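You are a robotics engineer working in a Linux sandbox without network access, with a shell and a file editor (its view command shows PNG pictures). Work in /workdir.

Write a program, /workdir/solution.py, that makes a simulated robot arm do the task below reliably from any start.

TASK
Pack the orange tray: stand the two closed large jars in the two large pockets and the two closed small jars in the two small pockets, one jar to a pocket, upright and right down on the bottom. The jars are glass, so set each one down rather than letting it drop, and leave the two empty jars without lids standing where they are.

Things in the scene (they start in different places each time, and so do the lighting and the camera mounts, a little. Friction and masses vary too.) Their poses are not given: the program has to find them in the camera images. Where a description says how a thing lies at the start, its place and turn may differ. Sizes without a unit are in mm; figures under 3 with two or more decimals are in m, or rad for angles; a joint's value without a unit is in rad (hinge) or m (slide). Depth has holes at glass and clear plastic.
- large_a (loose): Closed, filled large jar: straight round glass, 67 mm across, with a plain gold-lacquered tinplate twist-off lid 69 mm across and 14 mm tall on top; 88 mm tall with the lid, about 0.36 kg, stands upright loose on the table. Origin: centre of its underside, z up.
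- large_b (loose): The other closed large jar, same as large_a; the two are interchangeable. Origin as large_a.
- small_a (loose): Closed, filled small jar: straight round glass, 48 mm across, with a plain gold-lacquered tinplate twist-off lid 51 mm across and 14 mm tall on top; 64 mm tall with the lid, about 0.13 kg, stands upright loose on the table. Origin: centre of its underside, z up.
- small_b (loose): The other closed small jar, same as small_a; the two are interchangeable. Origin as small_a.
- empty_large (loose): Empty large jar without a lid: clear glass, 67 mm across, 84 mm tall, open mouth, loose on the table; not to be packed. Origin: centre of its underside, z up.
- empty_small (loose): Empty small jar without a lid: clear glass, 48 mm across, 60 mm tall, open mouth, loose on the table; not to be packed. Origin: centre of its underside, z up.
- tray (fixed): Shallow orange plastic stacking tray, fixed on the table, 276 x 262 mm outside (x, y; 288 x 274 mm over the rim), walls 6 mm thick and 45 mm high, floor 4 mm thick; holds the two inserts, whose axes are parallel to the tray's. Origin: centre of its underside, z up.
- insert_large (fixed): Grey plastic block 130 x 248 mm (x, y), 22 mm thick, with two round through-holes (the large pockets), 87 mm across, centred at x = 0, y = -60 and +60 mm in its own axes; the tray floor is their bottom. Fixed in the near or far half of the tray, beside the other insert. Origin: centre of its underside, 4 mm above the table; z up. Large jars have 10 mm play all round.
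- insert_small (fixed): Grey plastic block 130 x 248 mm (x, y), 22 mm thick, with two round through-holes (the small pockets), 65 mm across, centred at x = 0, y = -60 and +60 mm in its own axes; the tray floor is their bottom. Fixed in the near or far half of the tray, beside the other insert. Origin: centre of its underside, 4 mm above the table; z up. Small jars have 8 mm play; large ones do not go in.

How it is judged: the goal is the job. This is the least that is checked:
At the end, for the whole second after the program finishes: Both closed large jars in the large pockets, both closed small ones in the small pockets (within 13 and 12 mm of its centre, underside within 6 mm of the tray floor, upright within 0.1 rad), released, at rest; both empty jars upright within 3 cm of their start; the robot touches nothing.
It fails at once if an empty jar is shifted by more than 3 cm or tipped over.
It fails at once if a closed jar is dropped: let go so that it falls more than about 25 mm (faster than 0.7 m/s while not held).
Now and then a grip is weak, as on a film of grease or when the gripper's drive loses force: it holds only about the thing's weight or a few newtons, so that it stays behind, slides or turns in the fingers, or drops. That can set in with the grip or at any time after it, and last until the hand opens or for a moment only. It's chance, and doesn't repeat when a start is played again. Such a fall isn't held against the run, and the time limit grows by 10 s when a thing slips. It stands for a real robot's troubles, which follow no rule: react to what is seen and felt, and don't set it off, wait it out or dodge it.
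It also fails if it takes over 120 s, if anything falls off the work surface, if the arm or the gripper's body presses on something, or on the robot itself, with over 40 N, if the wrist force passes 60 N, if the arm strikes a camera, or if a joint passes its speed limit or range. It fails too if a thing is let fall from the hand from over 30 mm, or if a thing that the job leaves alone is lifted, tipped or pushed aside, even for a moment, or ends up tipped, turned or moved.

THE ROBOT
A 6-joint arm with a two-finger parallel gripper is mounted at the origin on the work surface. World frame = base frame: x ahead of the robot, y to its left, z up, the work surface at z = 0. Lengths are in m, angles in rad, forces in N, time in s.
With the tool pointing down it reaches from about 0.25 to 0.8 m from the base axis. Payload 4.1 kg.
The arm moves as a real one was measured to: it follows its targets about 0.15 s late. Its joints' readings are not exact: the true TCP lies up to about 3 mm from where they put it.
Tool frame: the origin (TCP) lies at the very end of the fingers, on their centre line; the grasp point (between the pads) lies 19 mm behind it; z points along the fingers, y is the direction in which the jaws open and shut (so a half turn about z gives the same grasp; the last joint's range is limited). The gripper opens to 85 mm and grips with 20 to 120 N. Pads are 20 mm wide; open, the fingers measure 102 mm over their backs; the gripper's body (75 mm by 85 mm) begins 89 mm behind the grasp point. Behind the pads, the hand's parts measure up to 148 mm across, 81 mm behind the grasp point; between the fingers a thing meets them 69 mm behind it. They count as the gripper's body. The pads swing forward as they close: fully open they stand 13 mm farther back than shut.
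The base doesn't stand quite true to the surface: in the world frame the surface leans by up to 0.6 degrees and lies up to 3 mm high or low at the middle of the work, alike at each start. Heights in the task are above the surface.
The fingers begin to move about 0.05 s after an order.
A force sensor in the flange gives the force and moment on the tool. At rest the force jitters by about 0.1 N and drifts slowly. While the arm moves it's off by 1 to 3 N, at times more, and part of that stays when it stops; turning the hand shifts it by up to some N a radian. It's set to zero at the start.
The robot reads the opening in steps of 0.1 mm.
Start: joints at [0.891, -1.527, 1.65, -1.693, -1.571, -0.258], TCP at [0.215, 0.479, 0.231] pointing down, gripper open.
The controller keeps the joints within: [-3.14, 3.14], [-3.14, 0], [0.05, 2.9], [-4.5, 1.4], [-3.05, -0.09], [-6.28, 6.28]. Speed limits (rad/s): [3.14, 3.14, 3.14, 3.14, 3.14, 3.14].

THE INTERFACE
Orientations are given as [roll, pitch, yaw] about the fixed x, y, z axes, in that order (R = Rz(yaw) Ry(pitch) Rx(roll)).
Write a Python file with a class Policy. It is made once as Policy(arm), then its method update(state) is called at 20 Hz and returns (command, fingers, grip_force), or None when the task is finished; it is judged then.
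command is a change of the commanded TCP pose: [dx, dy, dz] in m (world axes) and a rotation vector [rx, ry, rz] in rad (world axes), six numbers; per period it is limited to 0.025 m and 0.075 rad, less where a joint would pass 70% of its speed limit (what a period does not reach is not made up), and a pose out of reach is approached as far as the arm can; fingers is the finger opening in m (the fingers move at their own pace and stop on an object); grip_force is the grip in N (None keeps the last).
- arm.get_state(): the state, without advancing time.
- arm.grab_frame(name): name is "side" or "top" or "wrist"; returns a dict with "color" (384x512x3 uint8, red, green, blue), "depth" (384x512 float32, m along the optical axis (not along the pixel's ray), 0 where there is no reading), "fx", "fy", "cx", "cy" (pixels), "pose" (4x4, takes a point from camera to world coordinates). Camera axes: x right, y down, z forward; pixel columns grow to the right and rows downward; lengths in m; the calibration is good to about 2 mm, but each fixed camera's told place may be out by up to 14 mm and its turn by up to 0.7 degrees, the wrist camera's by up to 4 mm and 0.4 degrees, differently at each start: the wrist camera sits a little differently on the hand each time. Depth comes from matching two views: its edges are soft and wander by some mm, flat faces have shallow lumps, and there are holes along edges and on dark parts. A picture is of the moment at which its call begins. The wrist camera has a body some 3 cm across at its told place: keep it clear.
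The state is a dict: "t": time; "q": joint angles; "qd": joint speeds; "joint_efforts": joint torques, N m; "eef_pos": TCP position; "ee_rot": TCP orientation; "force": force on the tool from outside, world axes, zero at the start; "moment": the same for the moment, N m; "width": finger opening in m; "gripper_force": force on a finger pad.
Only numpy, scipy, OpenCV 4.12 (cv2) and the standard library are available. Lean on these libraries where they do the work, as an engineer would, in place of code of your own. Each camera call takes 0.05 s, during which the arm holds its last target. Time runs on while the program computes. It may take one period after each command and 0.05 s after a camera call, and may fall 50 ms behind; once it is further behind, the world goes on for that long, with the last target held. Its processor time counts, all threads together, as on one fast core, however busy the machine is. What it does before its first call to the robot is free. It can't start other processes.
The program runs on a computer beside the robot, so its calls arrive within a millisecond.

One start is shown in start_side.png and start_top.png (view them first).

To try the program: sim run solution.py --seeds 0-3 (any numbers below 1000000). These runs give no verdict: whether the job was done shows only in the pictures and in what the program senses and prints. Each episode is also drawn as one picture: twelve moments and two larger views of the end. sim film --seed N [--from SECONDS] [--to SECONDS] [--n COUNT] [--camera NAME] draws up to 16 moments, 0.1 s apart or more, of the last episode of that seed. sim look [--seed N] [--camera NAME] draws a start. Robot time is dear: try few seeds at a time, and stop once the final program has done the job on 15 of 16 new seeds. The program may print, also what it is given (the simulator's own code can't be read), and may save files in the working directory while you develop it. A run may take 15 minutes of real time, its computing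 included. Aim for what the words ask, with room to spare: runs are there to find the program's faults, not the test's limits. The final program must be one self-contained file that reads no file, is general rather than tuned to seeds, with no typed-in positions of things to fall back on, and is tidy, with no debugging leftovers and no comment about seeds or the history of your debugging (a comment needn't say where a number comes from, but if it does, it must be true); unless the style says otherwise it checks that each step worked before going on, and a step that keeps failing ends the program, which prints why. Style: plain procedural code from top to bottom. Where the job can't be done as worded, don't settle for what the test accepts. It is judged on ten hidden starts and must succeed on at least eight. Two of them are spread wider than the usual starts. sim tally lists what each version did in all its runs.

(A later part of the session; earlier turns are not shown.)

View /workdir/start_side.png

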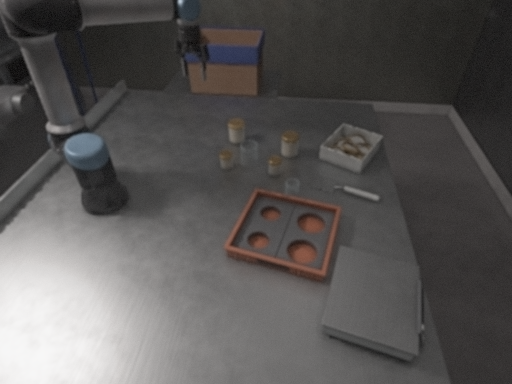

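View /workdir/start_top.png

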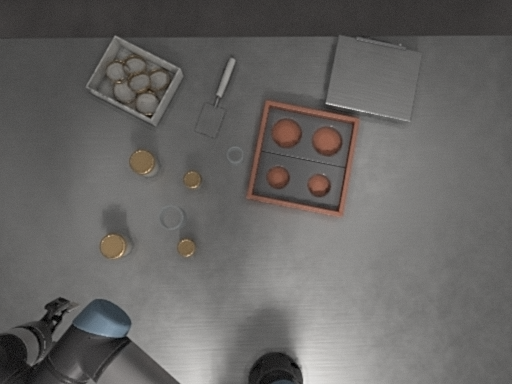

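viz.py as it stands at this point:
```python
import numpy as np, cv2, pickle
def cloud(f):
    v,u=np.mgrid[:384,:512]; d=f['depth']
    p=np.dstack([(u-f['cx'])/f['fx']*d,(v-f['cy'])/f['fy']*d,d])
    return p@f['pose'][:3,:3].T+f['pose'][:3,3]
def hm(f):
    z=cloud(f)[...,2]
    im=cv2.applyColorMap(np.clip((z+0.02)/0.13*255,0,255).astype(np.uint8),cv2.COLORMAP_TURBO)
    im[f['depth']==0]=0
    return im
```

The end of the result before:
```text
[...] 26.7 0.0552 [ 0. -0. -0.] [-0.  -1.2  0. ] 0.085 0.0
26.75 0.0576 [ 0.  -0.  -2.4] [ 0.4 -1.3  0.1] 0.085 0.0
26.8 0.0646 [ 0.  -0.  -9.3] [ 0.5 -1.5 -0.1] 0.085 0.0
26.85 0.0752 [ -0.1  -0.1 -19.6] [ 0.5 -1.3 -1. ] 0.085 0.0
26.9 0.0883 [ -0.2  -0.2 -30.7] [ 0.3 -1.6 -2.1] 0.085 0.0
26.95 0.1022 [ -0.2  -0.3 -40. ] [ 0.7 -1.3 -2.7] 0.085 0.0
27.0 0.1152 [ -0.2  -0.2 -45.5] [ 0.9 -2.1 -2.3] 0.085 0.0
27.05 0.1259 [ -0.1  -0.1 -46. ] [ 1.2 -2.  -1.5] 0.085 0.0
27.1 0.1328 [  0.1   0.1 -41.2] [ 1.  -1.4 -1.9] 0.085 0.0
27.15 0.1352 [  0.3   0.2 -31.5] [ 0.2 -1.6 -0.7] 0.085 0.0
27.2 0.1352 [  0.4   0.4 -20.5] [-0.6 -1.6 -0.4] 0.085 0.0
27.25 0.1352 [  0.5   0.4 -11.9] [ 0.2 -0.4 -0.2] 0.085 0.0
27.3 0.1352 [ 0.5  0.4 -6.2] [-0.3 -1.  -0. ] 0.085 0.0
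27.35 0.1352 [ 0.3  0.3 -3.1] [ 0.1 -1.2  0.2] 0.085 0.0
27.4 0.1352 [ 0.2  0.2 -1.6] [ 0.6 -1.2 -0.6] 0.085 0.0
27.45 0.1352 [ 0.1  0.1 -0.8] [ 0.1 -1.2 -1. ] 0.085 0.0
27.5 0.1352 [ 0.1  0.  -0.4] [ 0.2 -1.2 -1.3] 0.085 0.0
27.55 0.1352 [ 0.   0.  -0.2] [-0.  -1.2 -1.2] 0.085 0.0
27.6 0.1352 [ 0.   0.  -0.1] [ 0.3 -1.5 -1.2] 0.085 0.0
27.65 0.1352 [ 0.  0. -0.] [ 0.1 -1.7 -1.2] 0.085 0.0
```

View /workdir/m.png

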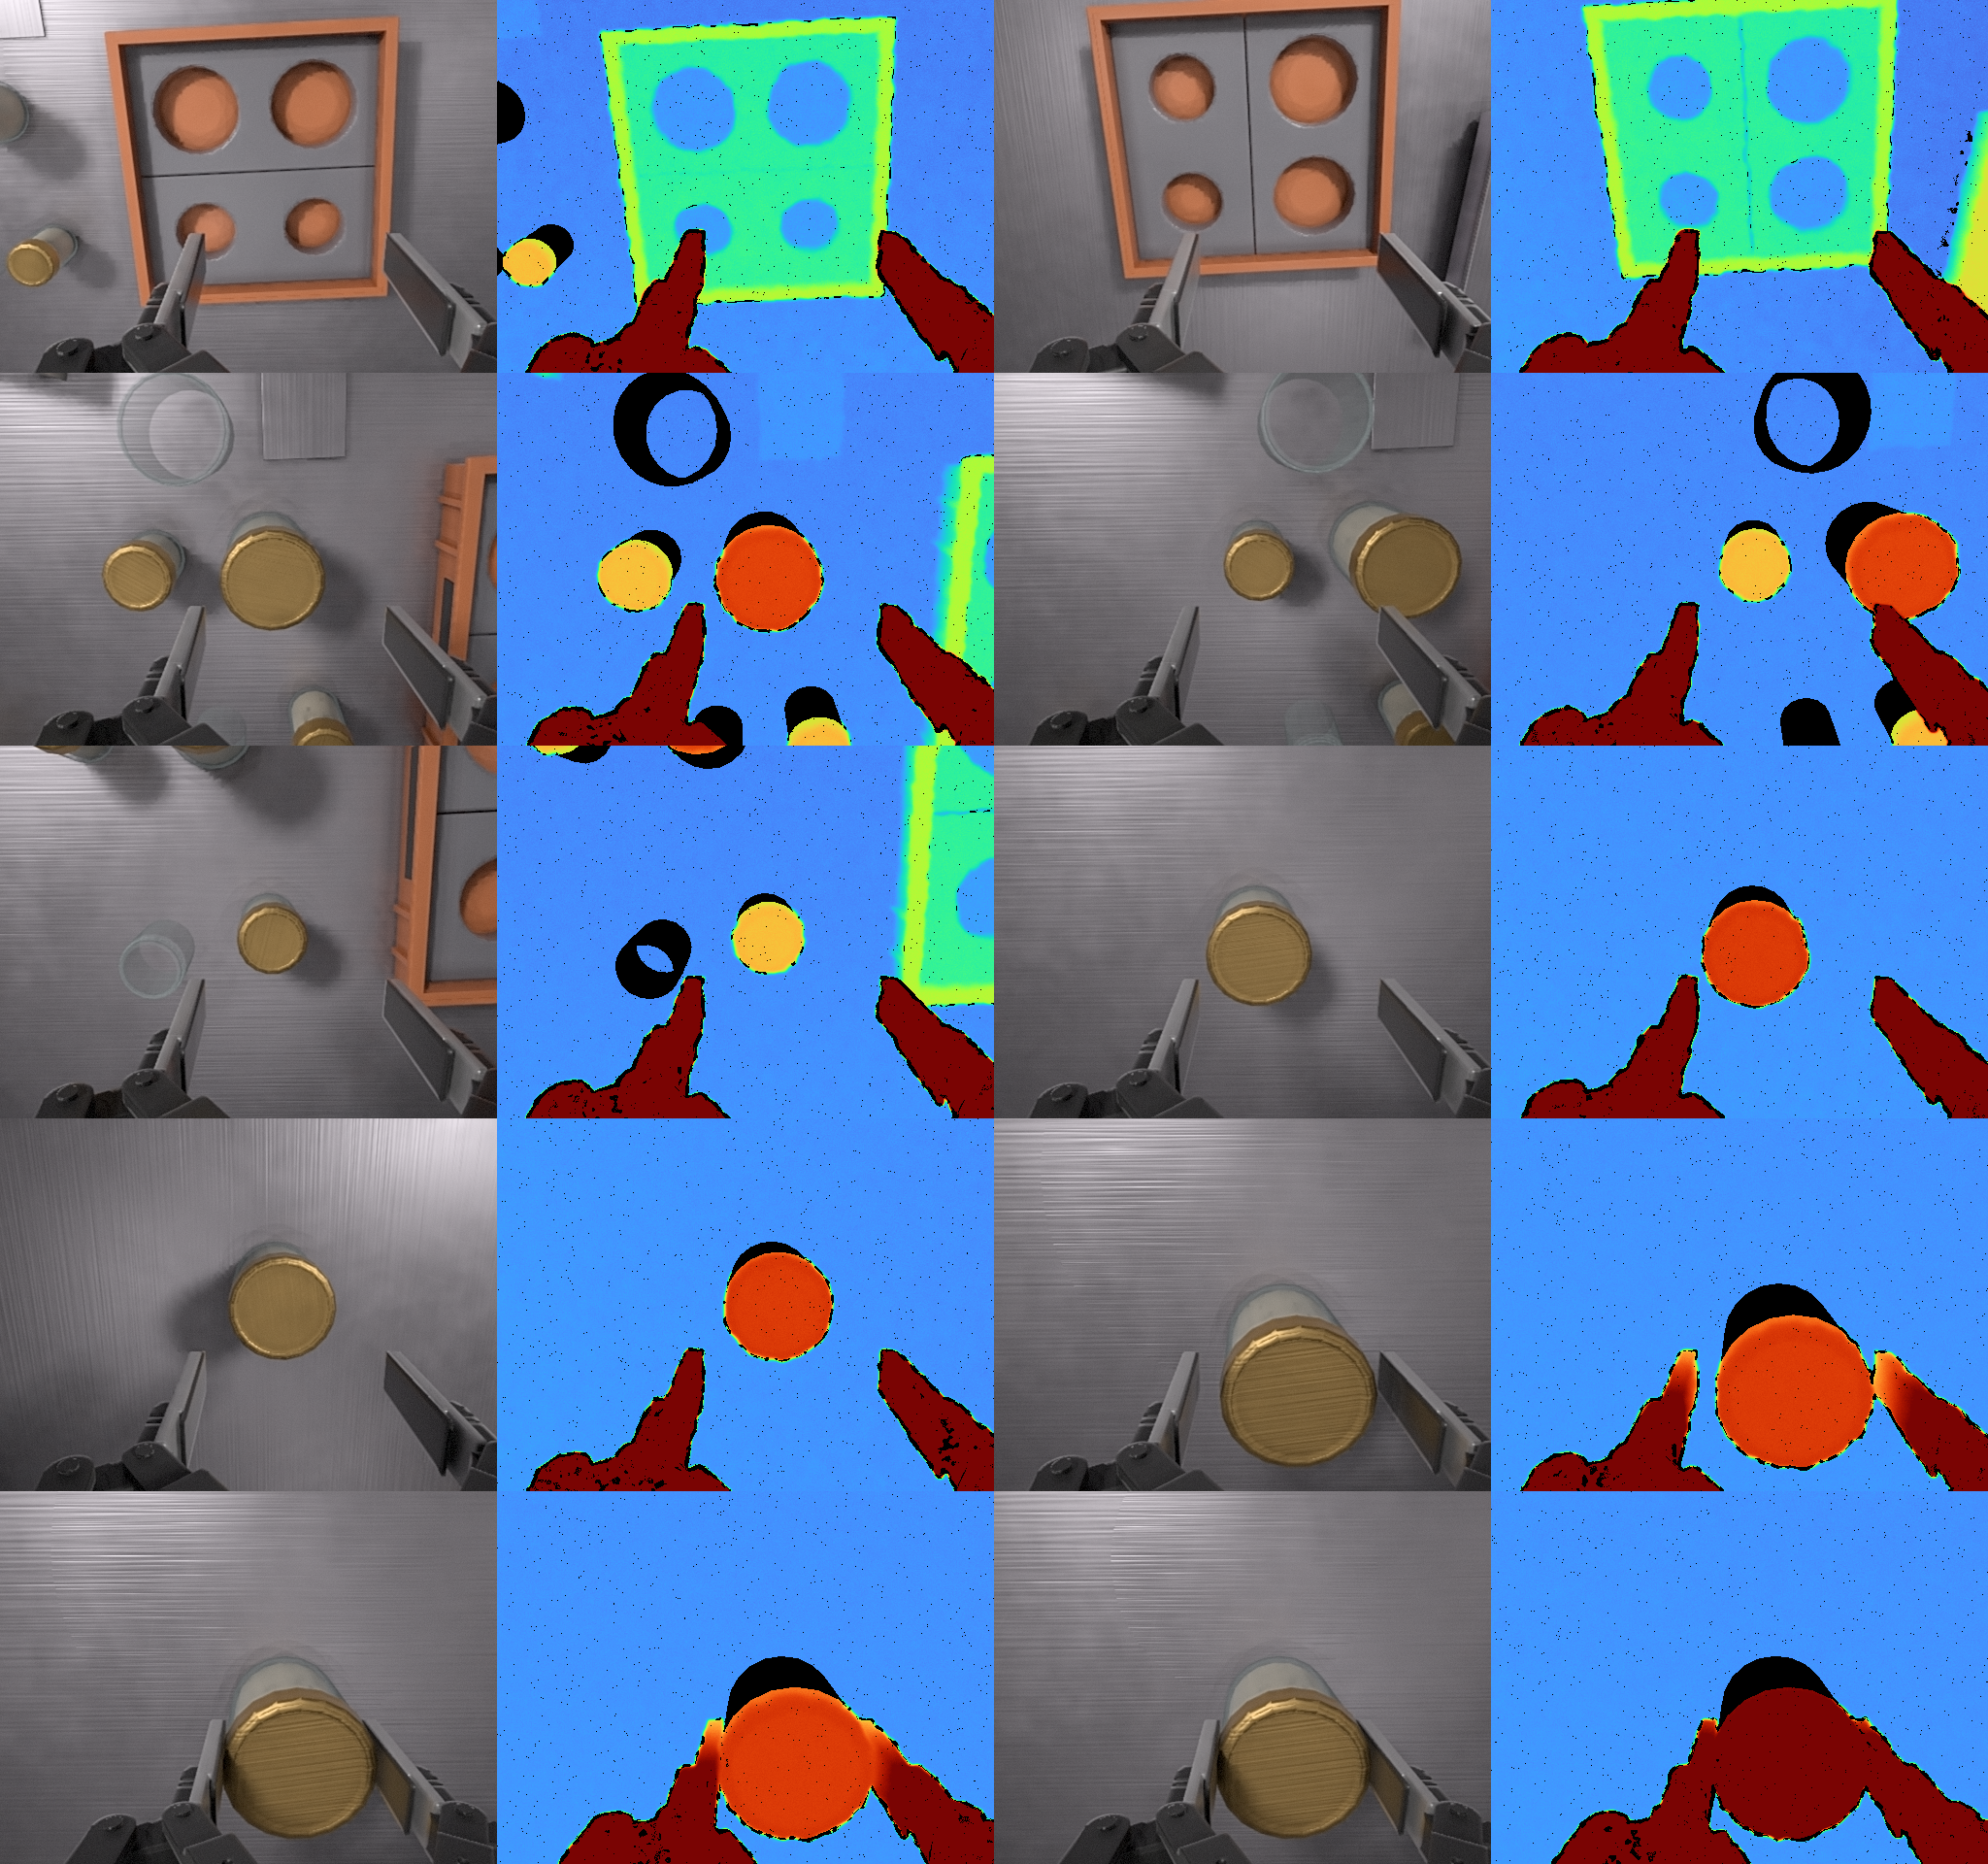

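```bash
cd /workdir; python3 -c "
from viz import *
from scipy.spatial.transform import Rotation as Rot
np.set_printoptions(precision=4,suppress=True,linewidth=200)
log,fr=pickle.load(open('data/w_0.pkl','rb'))
s,f=fr['jar3']
R=Rot.from_euler('xyz',s['ee_rot']).as_matrix(); o=R.T@(f['pose'][:3,3]-s['eef_pos'])
for u,v in [(396,242),(395,279),(462,308),(456,360)]:
    d=R.T@f['pose'][:3,:3]@[(u-f['cx'])/f['fx'],(v-f['cy'])/f['fy'],1]; print(o+d*(0.0425-o[1])/d[1])
ims=[fr[k][1] for k in ('tray0','jar0','lift')]+[pickle.load(open(f'data/start_{k}.pkl','rb'))[1]['top'] for k in (0,)]
rows=[]
for f in ims:
    H=cv2.cvtColor(cv2.GaussianBlur(f['color'],(3,3),0),cv2.COLOR_RGB2HSV)
    m=H[...,1]>60
    print(np.bincount(H[...,0][m],minlength=180)[:32])
    g=m&(H[...,0]>13)&(H[...,0]<30); print(np.percentile(H[g][:,1],[1,5,25,50,95]), np.percentile(H[m&(H[...,0]<13)][:,1],[1,5,25,50,95]))
    rows.append(np.hstack([f['color'][...,::-1],cv2.applyColorMap(H[...,1],cv2.COLORMAP_TURBO),cv2.applyColorMap(np.clip(H[...,0]*7.,0,255).astype(np.uint8),cv2.COLORMAP_TURBO)*m[...,None]]))
cv2.imwrite('m.png',np.vstack(rows))
"
```

View /workdir/m.png

```text
[ 0.0081  0.0425 -0.0101]
[-0.0093  0.0425 -0.0135]
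[ 0.0117  0.0425 -0.0735]
[-0.0068  0.0425 -0.0746]
[   31     0    34    49   247   554  1143  2018  3251  9452 20467     0     9    15    51    90   174   225  1171   395     0     0     0     0     0     0     0     0     0     0     0     0]
[ 63.    78.   114.   128.   140.75] [ 64.  78. 127. 140. 158.]
[   7    0    6   72  156  359  487  490 1043 3387 4414    6    5   25   80  250  694 1152 7846 4877    5    0    0    0    0    0    0    0    0    0    4    0]
[ 67.  90. 125. 128. 139.] [ 63.    72.55 117.   144.   157.  ]
[   16     0     0     0     0     0     0     0     4     1    16     5     5    26    94   397  1398  1985 12571  5243     2     0     0     0     0     0     0     0     0     0     4     0]
[ 66.  87. 126. 132. 147.] [ 64.   64.   70.   85.  217.2]
[   0    0    0    0    0    0   11  265 3485 1280    0    0    0    0    6  261 1257  143   89   25    1    0    0    0    0    0    0    0    0    0    0    0]
[ 61.    63.05  75.    93.   105.  ] [ 62.  67.  87.  95. 118.]
```

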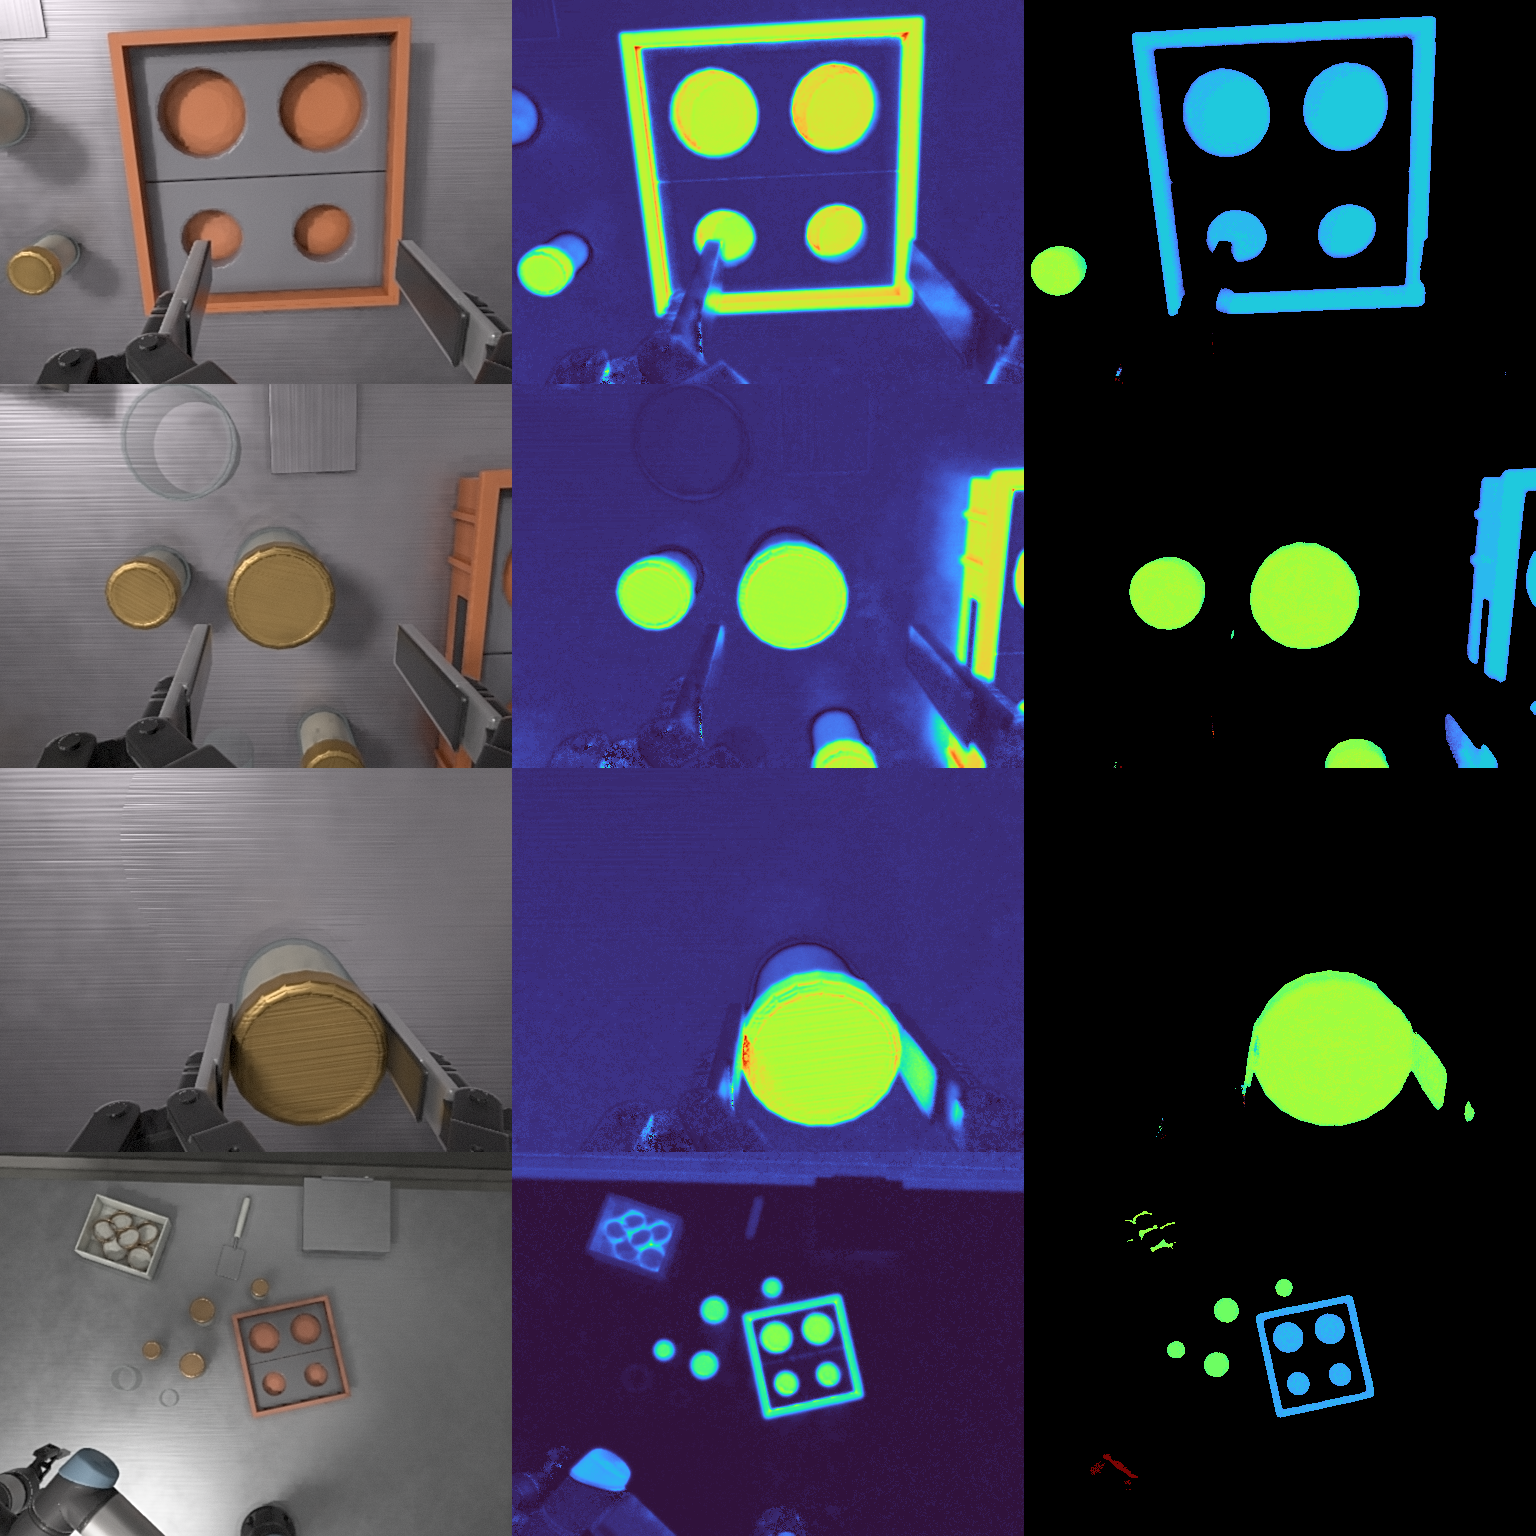

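```bash
cd /workdir; cat > part1.py <<'E'
"""Pack the four closed jars into the pockets of the orange tray.

The top camera maps the table. The wrist camera measures the pockets and each jar: before
the grasp, in the hand and after release. Jars are set down by feel. Functions that take
robot time are generators which yield one command per control period. Units: m, rad, N, s.
"""
from itertools import combinations, product
from types import SimpleNamespace as Record

import cv2
import numpy as np
from scipy import ndimage
from scipy.optimize import least_squares
from scipy.spatial import cKDTree
from scipy.spatial.transform import Rotation

norm = np.linalg.norm
UP = np.array([0.0, 0.0, 1.0])
PERIOD = 0.05

# radius is the lid's; grasp_depth is how far the TCP goes below the top of the lid.
LARGE = Record(name="large", radius=0.0345, height=0.088, pocket_radius=0.0435, grasp_depth=0.048)
SMALL = Record(name="small", radius=0.0255, height=0.064, pocket_radius=0.0325, grasp_depth=0.034)
LID_HEIGHT = 0.014
TRAY_HALF_SIZE = np.array([0.144, 0.137])
TRAY_HEIGHT = 0.045
TRAY_FLOOR = 0.004
INSERT_TOP = 0.026
POCKET_SPACING = 0.120

FULL_OPENING = 0.085
GRIP_FORCE = 50.0
TRAVEL_Z = 0.15          # TCP height at which the empty hand clears every jar
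CARRY_GAP = 0.016        # between a carried jar and what it passes over
ATTEMPTS = 5


class Failure(Exception):
    """The job cannot go on."""


# ---------------------------------------------------------------- geometry

def unit(vector):
    return vector / norm(vector, axis=-1, keepdims=True)


def flat_distance(a, b):
    return norm((a - b)[..., :2], axis=-1)


def at_height(point, z):
    return np.array([point[0], point[1], z])


def bearing(vector):
    return np.arctan2(vector[1], vector[0])


def tilt(axis):
    return np.arccos(np.clip(axis[2], -1, 1))


def pointing_down(yaw):
    return Rotation.from_euler("xyz", [np.pi, 0, yaw])


def turn_between(a, b):
    """The shortest rotation that takes direction a to direction b."""
    return Rotation.align_vectors([b], [a])[0]


def circle(count):
    angles = np.linspace(0, 2 * np.pi, count, endpoint=False)
    return np.c_[np.cos(angles), np.sin(angles), np.zeros(count)]


# ---------------------------------------------------------------- camera views

def make_view(frame):
    """A camera frame with its colour masks, white-balanced on the grey table."""
    colour = cv2.GaussianBlur(frame["color"], (3, 3), 0).astype(np.float32)
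    sample = colour[::8, ::8].reshape(-1, 3) + 1
    colour /= 255 * np.median(sample / sample.mean(axis=1, keepdims=True), axis=0)
    hue, saturation, value = cv2.split(cv2.cvtColor(colour, cv2.COLOR_RGB2HSV))

    def colour_mask(low, high):
        mask = (hue > low) & (hue <= high) & (saturation > 0.18) & (value > 0.08)
        if mask.any():
            mask &= saturation > 0.6 * np.percentile(saturation[mask], 85)
        return ndimage.binary_opening(mask)

    return Record(depth=frame["depth"], orange=colour_mask(2, 26), gold=colour_mask(26, 65),
                  focal=np.array([frame["fx"], frame["fy"]]),
                  centre=np.array([frame["cx"], frame["cy"]]),
                  axes=frame["pose"][:3, :3].copy(), origin=frame["pose"][:3, 3].copy())


def pixels_of(mask):
    return np.argwhere(mask)[:, ::-1]


def rays(view, pixels):
    return np.c_[(pixels - view.centre) / view.focal, np.ones(len(pixels))] @ view.axes.T


def on_level(view, pixels, z):
    """Where the pixels' rays meet the horizontal plane at height z."""
    directions = rays(view, pixels)
    return view.origin + directions * (z - view.origin[2]) / directions[:, 2:]


def points_of(view, mask, limit=None):
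    """World points of the masked pixels that have a depth, thinned to about `limit`."""
    pixels = pixels_of(mask & (view.depth > 0))
    if limit:
        pixels = pixels[::len(pixels) // limit + 1]
    return view.origin + rays(view, pixels) * view.depth[pixels[:, 1], pixels[:, 0], None]


def sample_mask(view, mask, points):
    """The mask's value where each world point appears in the picture."""
    local = (points - view.origin) @ view.axes
    pixels = local[..., :2] / local[..., 2:] * view.focal + view.centre
    return ndimage.map_coordinates(mask.astype(np.float32), [pixels[..., 1], pixels[..., 0]], order=1)


def blobs(mask, min_pixels):
    labels, count = ndimage.label(mask)
    sizes = np.bincount(labels.ravel())
    return [labels == i for i in range(1, count + 1) if sizes[i] >= min_pixels]


def outline(blob):
    contours, _ = cv2.findContours(blob.astype(np.uint8), cv2.RETR_EXTERNAL, cv2.CHAIN_APPROX_NONE)
    return max(contours, key=len)[:, 0].astype(float)


def fit_table(view):
    """(a, b, c) of the table's plane z = a x + b y + c."""
    points = points_of(view, ~view.orange, 5000)
    design = np.c_[points[:, :2], np.ones(len(points))]
    plane = np.zeros(3)
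    for band in (0.04, 0.02, 0.01, 0.006, 0.006):
        near = abs(design @ plane - points[:, 2]) < band
        plane = np.linalg.lstsq(design[near], points[near, 2], rcond=None)[0]
    return plane


def level(view):
    """Correct a fixed camera's pose so that the table lies at z = 0."""
    a, b, c = fit_table(view)
    normal = unit(np.array([-a, -b, 1]))
    view.axes = turn_between(normal, UP).as_matrix() @ view.axes
    view.origin[2] = normal @ (view.origin - c * UP)
    return view


# ---------------------------------------------------------------- finding things

def find_pockets(view):
    """The two large and the two small pockets, each with the centre of its floor; or None."""
    if not view.orange.any():
        return None
    middle = np.median(on_level(view, pixels_of(view.orange), INSERT_TOP), axis=0)
    table_z = fit_table(view) @ at_height(middle, 1)
    holes = []
    for blob in blobs(view.orange, 100):
        # The visible floor is the overlap of the hole's upper and lower circle.
        upper = on_level(view, outline(blob), table_z + INSERT_TOP)
        lower = on_level(view, outline(blob), table_z + TRAY_FLOOR)
        if np.ptp(lower, axis=0).max() > POCKET_SPACING:
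            continue
        fit = least_squares(
            lambda p: np.maximum(flat_distance(upper, p), flat_distance(lower, p)) - p[2],
            at_height(lower.mean(axis=0), 0.038), loss="soft_l1", f_scale=0.0005)
        if np.median(abs(fit.fun)) < 0.002:
            holes.append(fit.x)
    if len(holes) < 4:
        return None
    holes.sort(key=lambda hole: -hole[2])
    pockets = [Record(kind=kind, floor=at_height(hole, table_z + TRAY_FLOOR))
               for kind, hole in zip((LARGE, LARGE, SMALL, SMALL), holes)
               if abs(hole[2] - kind.pocket_radius) < 0.006]
    spaced = all(abs(norm(a.floor - b.floor) - POCKET_SPACING) < 0.007
                 for a, b in combinations(pockets, 2) if a.kind is b.kind)
    return pockets if len(pockets) == 4 and spaced else None


def find_closed_jars(view):
    """The four closed jars in a levelled top view, by lid colour, size and height; or None."""
    lids = []
    for blob in blobs(view.gold, 60):
        hull = cv2.convexHull(outline(blob).astype(np.int32))
        points = points_of(view, cv2.fillConvexPoly(blob.astype(np.uint8), hull, 1) > 0)
        if len(points) > 20:
            z = np.median(points[:, 2])
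            edge = on_level(view, outline(blob), z - LID_HEIGHT / 2)
            centre, radius = cv2.minEnclosingCircle(edge[:, :2].astype(np.float32))
            top = at_height(centre, z)
            lids.append(Record(top=top, radius=radius, ragged=flat_distance(edge, top).std()))
    jars = []
    for kind in (LARGE, SMALL):
        misfits = [norm([lid.top[2] - kind.height, lid.radius - kind.radius, 2 * lid.ragged])
                   for lid in lids]
        jars += [Record(kind=kind, top=at_height(lids[i].top, kind.height), axis=UP, pocket=None)
                 for i in np.argsort(misfits)[:2] if misfits[i] < 0.016]
    return jars if len(jars) == 4 else None


def find_empty_jars(view, closed_jars):
    """The two open jars in a levelled top view, as tubes without depth readings; or None."""
    cell = 0.003
    x, y = np.mgrid[0.15:0.9:cell, -0.7:0.7:cell]
    ground = np.dstack([x, y, np.zeros_like(x)])
    tall = (view.depth > 0) & (view.depth < view.origin[2] - 0.2)
    glass = (view.depth == 0) & ~ndimage.maximum_filter(tall, 13)
    jars = []
    for kind in (LARGE, SMALL):
        ring = np.exp(-(norm(np.mgrid[-15:16, -15:16], axis=0) - (kind.radius - 0.002) / cell) ** 2)
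        wall = np.mean([sample_mask(view, glass, ground + share * kind.height * UP)
                        for share in (0.15, 0.5, 0.85)], axis=0)
        score = cv2.filter2D(wall, -1, ring / ring.sum())
        for other in closed_jars + jars:
            score[flat_distance(ground, other.top) < kind.radius + other.kind.radius - 0.008] = 0
        if score.max() < 0.45:
            return None
        spot = ground.reshape(-1, 3)[score.argmax()]
        jars.append(Record(kind=kind, top=at_height(spot, kind.height), axis=UP))
    return jars


def fit_jar(view, blob, kind):
    """Fit a jar of this kind, in any attitude, to a gold blob of a wrist view; or None."""
    points = points_of(view, ndimage.minimum_filter(blob, 9), 150)
    if len(points) < 20:
        return None
    # Each piece of the outline spans, with the camera, a plane that touches the lid.
    edge = ndimage.gaussian_filter1d(outline(blob), 3, axis=0, mode="wrap")
    sight = rays(view, edge)
    normals = unit(np.cross(sight, np.roll(sight, -1, axis=0)))[::len(edge) // 100 + 1]

    def residuals(middle, axis):
        along = (points - middle) @ axis
        across = norm(points - middle - np.outer(along, axis), axis=1)
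        surface = np.maximum(abs(along) - LID_HEIGHT / 2, across - kind.radius)
        reach = kind.radius * norm(np.cross(normals, axis), axis=1) + LID_HEIGHT / 2 * abs(normals @ axis)
        return np.r_[normals @ (middle - view.origin) + reach, surface]

    jar_mask = (view.depth == 0) | blob

    def glass_share(middle, axis):
        ring = turn_between(UP, axis).apply(circle(12)) * 0.7 * kind.radius
        body = [middle + ring - axis * share * kind.height for share in (0.3, 0.5, 0.7)]
        return sample_mask(view, jar_mask, np.array(body)).mean()

    # The lid's axis is the thinnest direction of its points, or the next if seen edge-on.
    directions = np.linalg.svd(points - points.mean(axis=0), full_matrices=False)[2]
    away = unit(points.mean(axis=0) - view.origin)
    fits = [least_squares(lambda p: np.r_[residuals(p[:3], unit(p[3:])), norm(p[3:]) - kind.radius],
                          np.r_[points.mean(axis=0) + behind * away, axis * kind.radius],
                          loss="cauchy", f_scale=0.001, x_scale=0.01, ftol=1e-4, max_nfev=40)
            for axis, behind in ((directions[2], LID_HEIGHT / 2), (directions[1], 0.7 * kind.radius))]
    fit = min(fits, key=lambda f: f.cost)
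    if np.median(abs(fit.fun[:len(normals)])) > 0.002 or np.median(abs(fit.fun[len(normals):])) > 0.002:
        return None
    middle, axis = fit.x[:3], unit(fit.x[3:])
    axis = max((axis, -axis), key=lambda a: glass_share(middle, a) + a[2])
    return Record(kind=kind, top=middle + axis * LID_HEIGHT / 2, axis=axis)


def find_jar_near(view, kind, point, reach, others=()):
    """The jar of this kind nearest to `point` in a wrist view that is none of `others`; or None."""
    candidates = []
    for blob in blobs(view.gold, 300):
        points = points_of(view, blob, 200)
        if len(points) and norm(np.median(points, axis=0) - point) < reach:
            candidates.append((norm(np.median(points, axis=0) - point), blob))
    for _, blob in sorted(candidates, key=lambda candidate: candidate[0]):
        seen = fit_jar(view, blob, kind)
        if seen and all(norm(seen.top - other.top) > kind.radius for other in others):
            return seen
    return None
E
cat > t1.py <<'E'
from part1 import *
import pickle,time
np.set_printoptions(precision=4,suppress=True,linewidth=200)
for k in range(3):
    st,fr=pickle.load(open(f'data/start_{k}.pkl','rb'))
    t=time.time();v=level(make_view(fr['top'])); P=find_pockets(v); J=find_closed_jars(v); E=find_empty_jars(v,J)
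    print(time.time()-t,[p.floor for p in P],[j.top for j in J],[e.top for e in E],sep='\n')
log,fr=pickle.load(open('data/w_0.pkl','rb'))
for k in ('tray0','tray1'):
    v=make_view(fr[k][1]); P=find_pockets(v); F=np.array([p.floor for p in P]); print(F,F.mean(0),fit_table(v),norm(F[0]-F[1]),norm(F[2]-F[3]),norm(F[:2].mean(0)-F[2:].mean(0)))
    print(cv2.minAreaRect(on_level(v,pixels_of(v.orange&(v.depth>.25)),F[0,2]+.041)[:,:2].astype(np.float32)))
for k in list(fr)[3:]:
    s,f=fr[k]; v=make_view(f)
    for kind in (LARGE,SMALL):
        t=time.time(); r=find_jar_near(v,kind,at_height(s['eef_pos'],.08),.06); print(k,kind.name,r and (r.top,r.axis),round(time.time()-t,3))
E
python3 t1.py
```

```text
0.18491005897521973
[array([ 0.5699, -0.0998,  0.004 ]), array([0.5433, 0.0189, 0.004 ]), array([ 0.4401, -0.1291,  0.004 ]), array([ 0.4131, -0.011 ,  0.004 ])]
[array([0.6064, 0.1894, 0.088 ]), array([0.4602, 0.2118, 0.088 ]), array([0.4983, 0.3246, 0.064 ]), array([0.6764, 0.0348, 0.064 ])]
[array([0.42 , 0.395, 0.088]), array([0.369, 0.281, 0.064])]
0.1602926254272461
[array([ 0.517 , -0.3921,  0.004 ]), array([ 0.5419, -0.2737,  0.004 ]), array([ 0.3862, -0.3649,  0.004 ]), array([ 0.4116, -0.247 ,  0.004 ])]
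[array([0.4292, 0.324 , 0.088 ]), array([0.6012, 0.12  , 0.088 ]), array([0.516 , 0.1944, 0.064 ]), array([0.4835, 0.0031, 0.064 ])]
[array([0.519, 0.419, 0.088]), array([0.552, 0.041, 0.064])]
0.1405324935913086
[array([ 0.6423, -0.1623,  0.004 ]), array([ 0.6374, -0.042 ,  0.004 ]), array([ 0.5095, -0.1678,  0.004 ]), array([ 0.5048, -0.0471,  0.004 ])]
[array([0.3954, 0.4791, 0.088 ]), array([0.6355, 0.1735, 0.088 ]), array([0.6301, 0.2678, 0.064 ]), array([0.4823, 0.1308, 0.064 ])]
[array([0.729, 0.236, 0.088]), array([0.462, 0.221, 0.064])]
[[ 0.6232 -0.0337  0.006 ]
 [ 0.6297 -0.1566  0.006 ]
 [ 0.4965 -0.1627  0.006 ]
 [ 0.4911 -0.0421  0.006 ]] [ 0.5601 -0.0988  0.006 ] [-0.0082  0.0003  0.007 ] 0.1231374013059896 0.12074582738427994 0.13283774588877648
((0.5606398582458496, -0.10012468695640564), (0.2893884778022766, 0.27560174465179443), 2.745609760284424)
[[ 0.6239 -0.0366  0.0062]
 [ 0.6291 -0.1577  0.0062]
 [ 0.495  -0.1646  0.0062]
 [ 0.4883 -0.0434  0.0062]] [ 0.5591 -0.1006  0.0062] [-0.0076 -0.0028  0.0065] 0.12119911740223302 0.12145462631200943 0.135045123430884
((0.557640016078949, -0.10067243874073029), (0.2888678014278412, 0.2752968668937683), 3.014272928237915)
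jar0 large (array([0.6221, 0.1805, 0.0897]), array([-0.0037,  0.0003,  1.    ])) 0.028
jar0 small None 0.029
jar1 large None 0.03
jar1 small (array([0.6167, 0.274 , 0.0659]), array([ 0.0007, -0.0114,  0.9999])) 0.035
jar2 large None 0.026
jar2 small (array([0.4697, 0.1365, 0.0661]), array([0.0008, 0.0182, 0.9998])) 0.033
jar3 large (array([0.3822, 0.485 , 0.0918]), array([-0.0019,  0.0108,  0.9999])) 0.024
jar3 small None 0.024
jarb large (array([0.3804, 0.4855, 0.0915]), array([ 0.0128, -0.0047,  0.9999])) 0.028
jarb small None 0.025
pre large (array([0.3831, 0.4857, 0.0919]), array([-0.0147, -0.0099,  0.9998])) 0.024
pre small None 0.059
grip large None 0.026
grip small None 0.023
lift large None 0.025
lift small None 0.024
```

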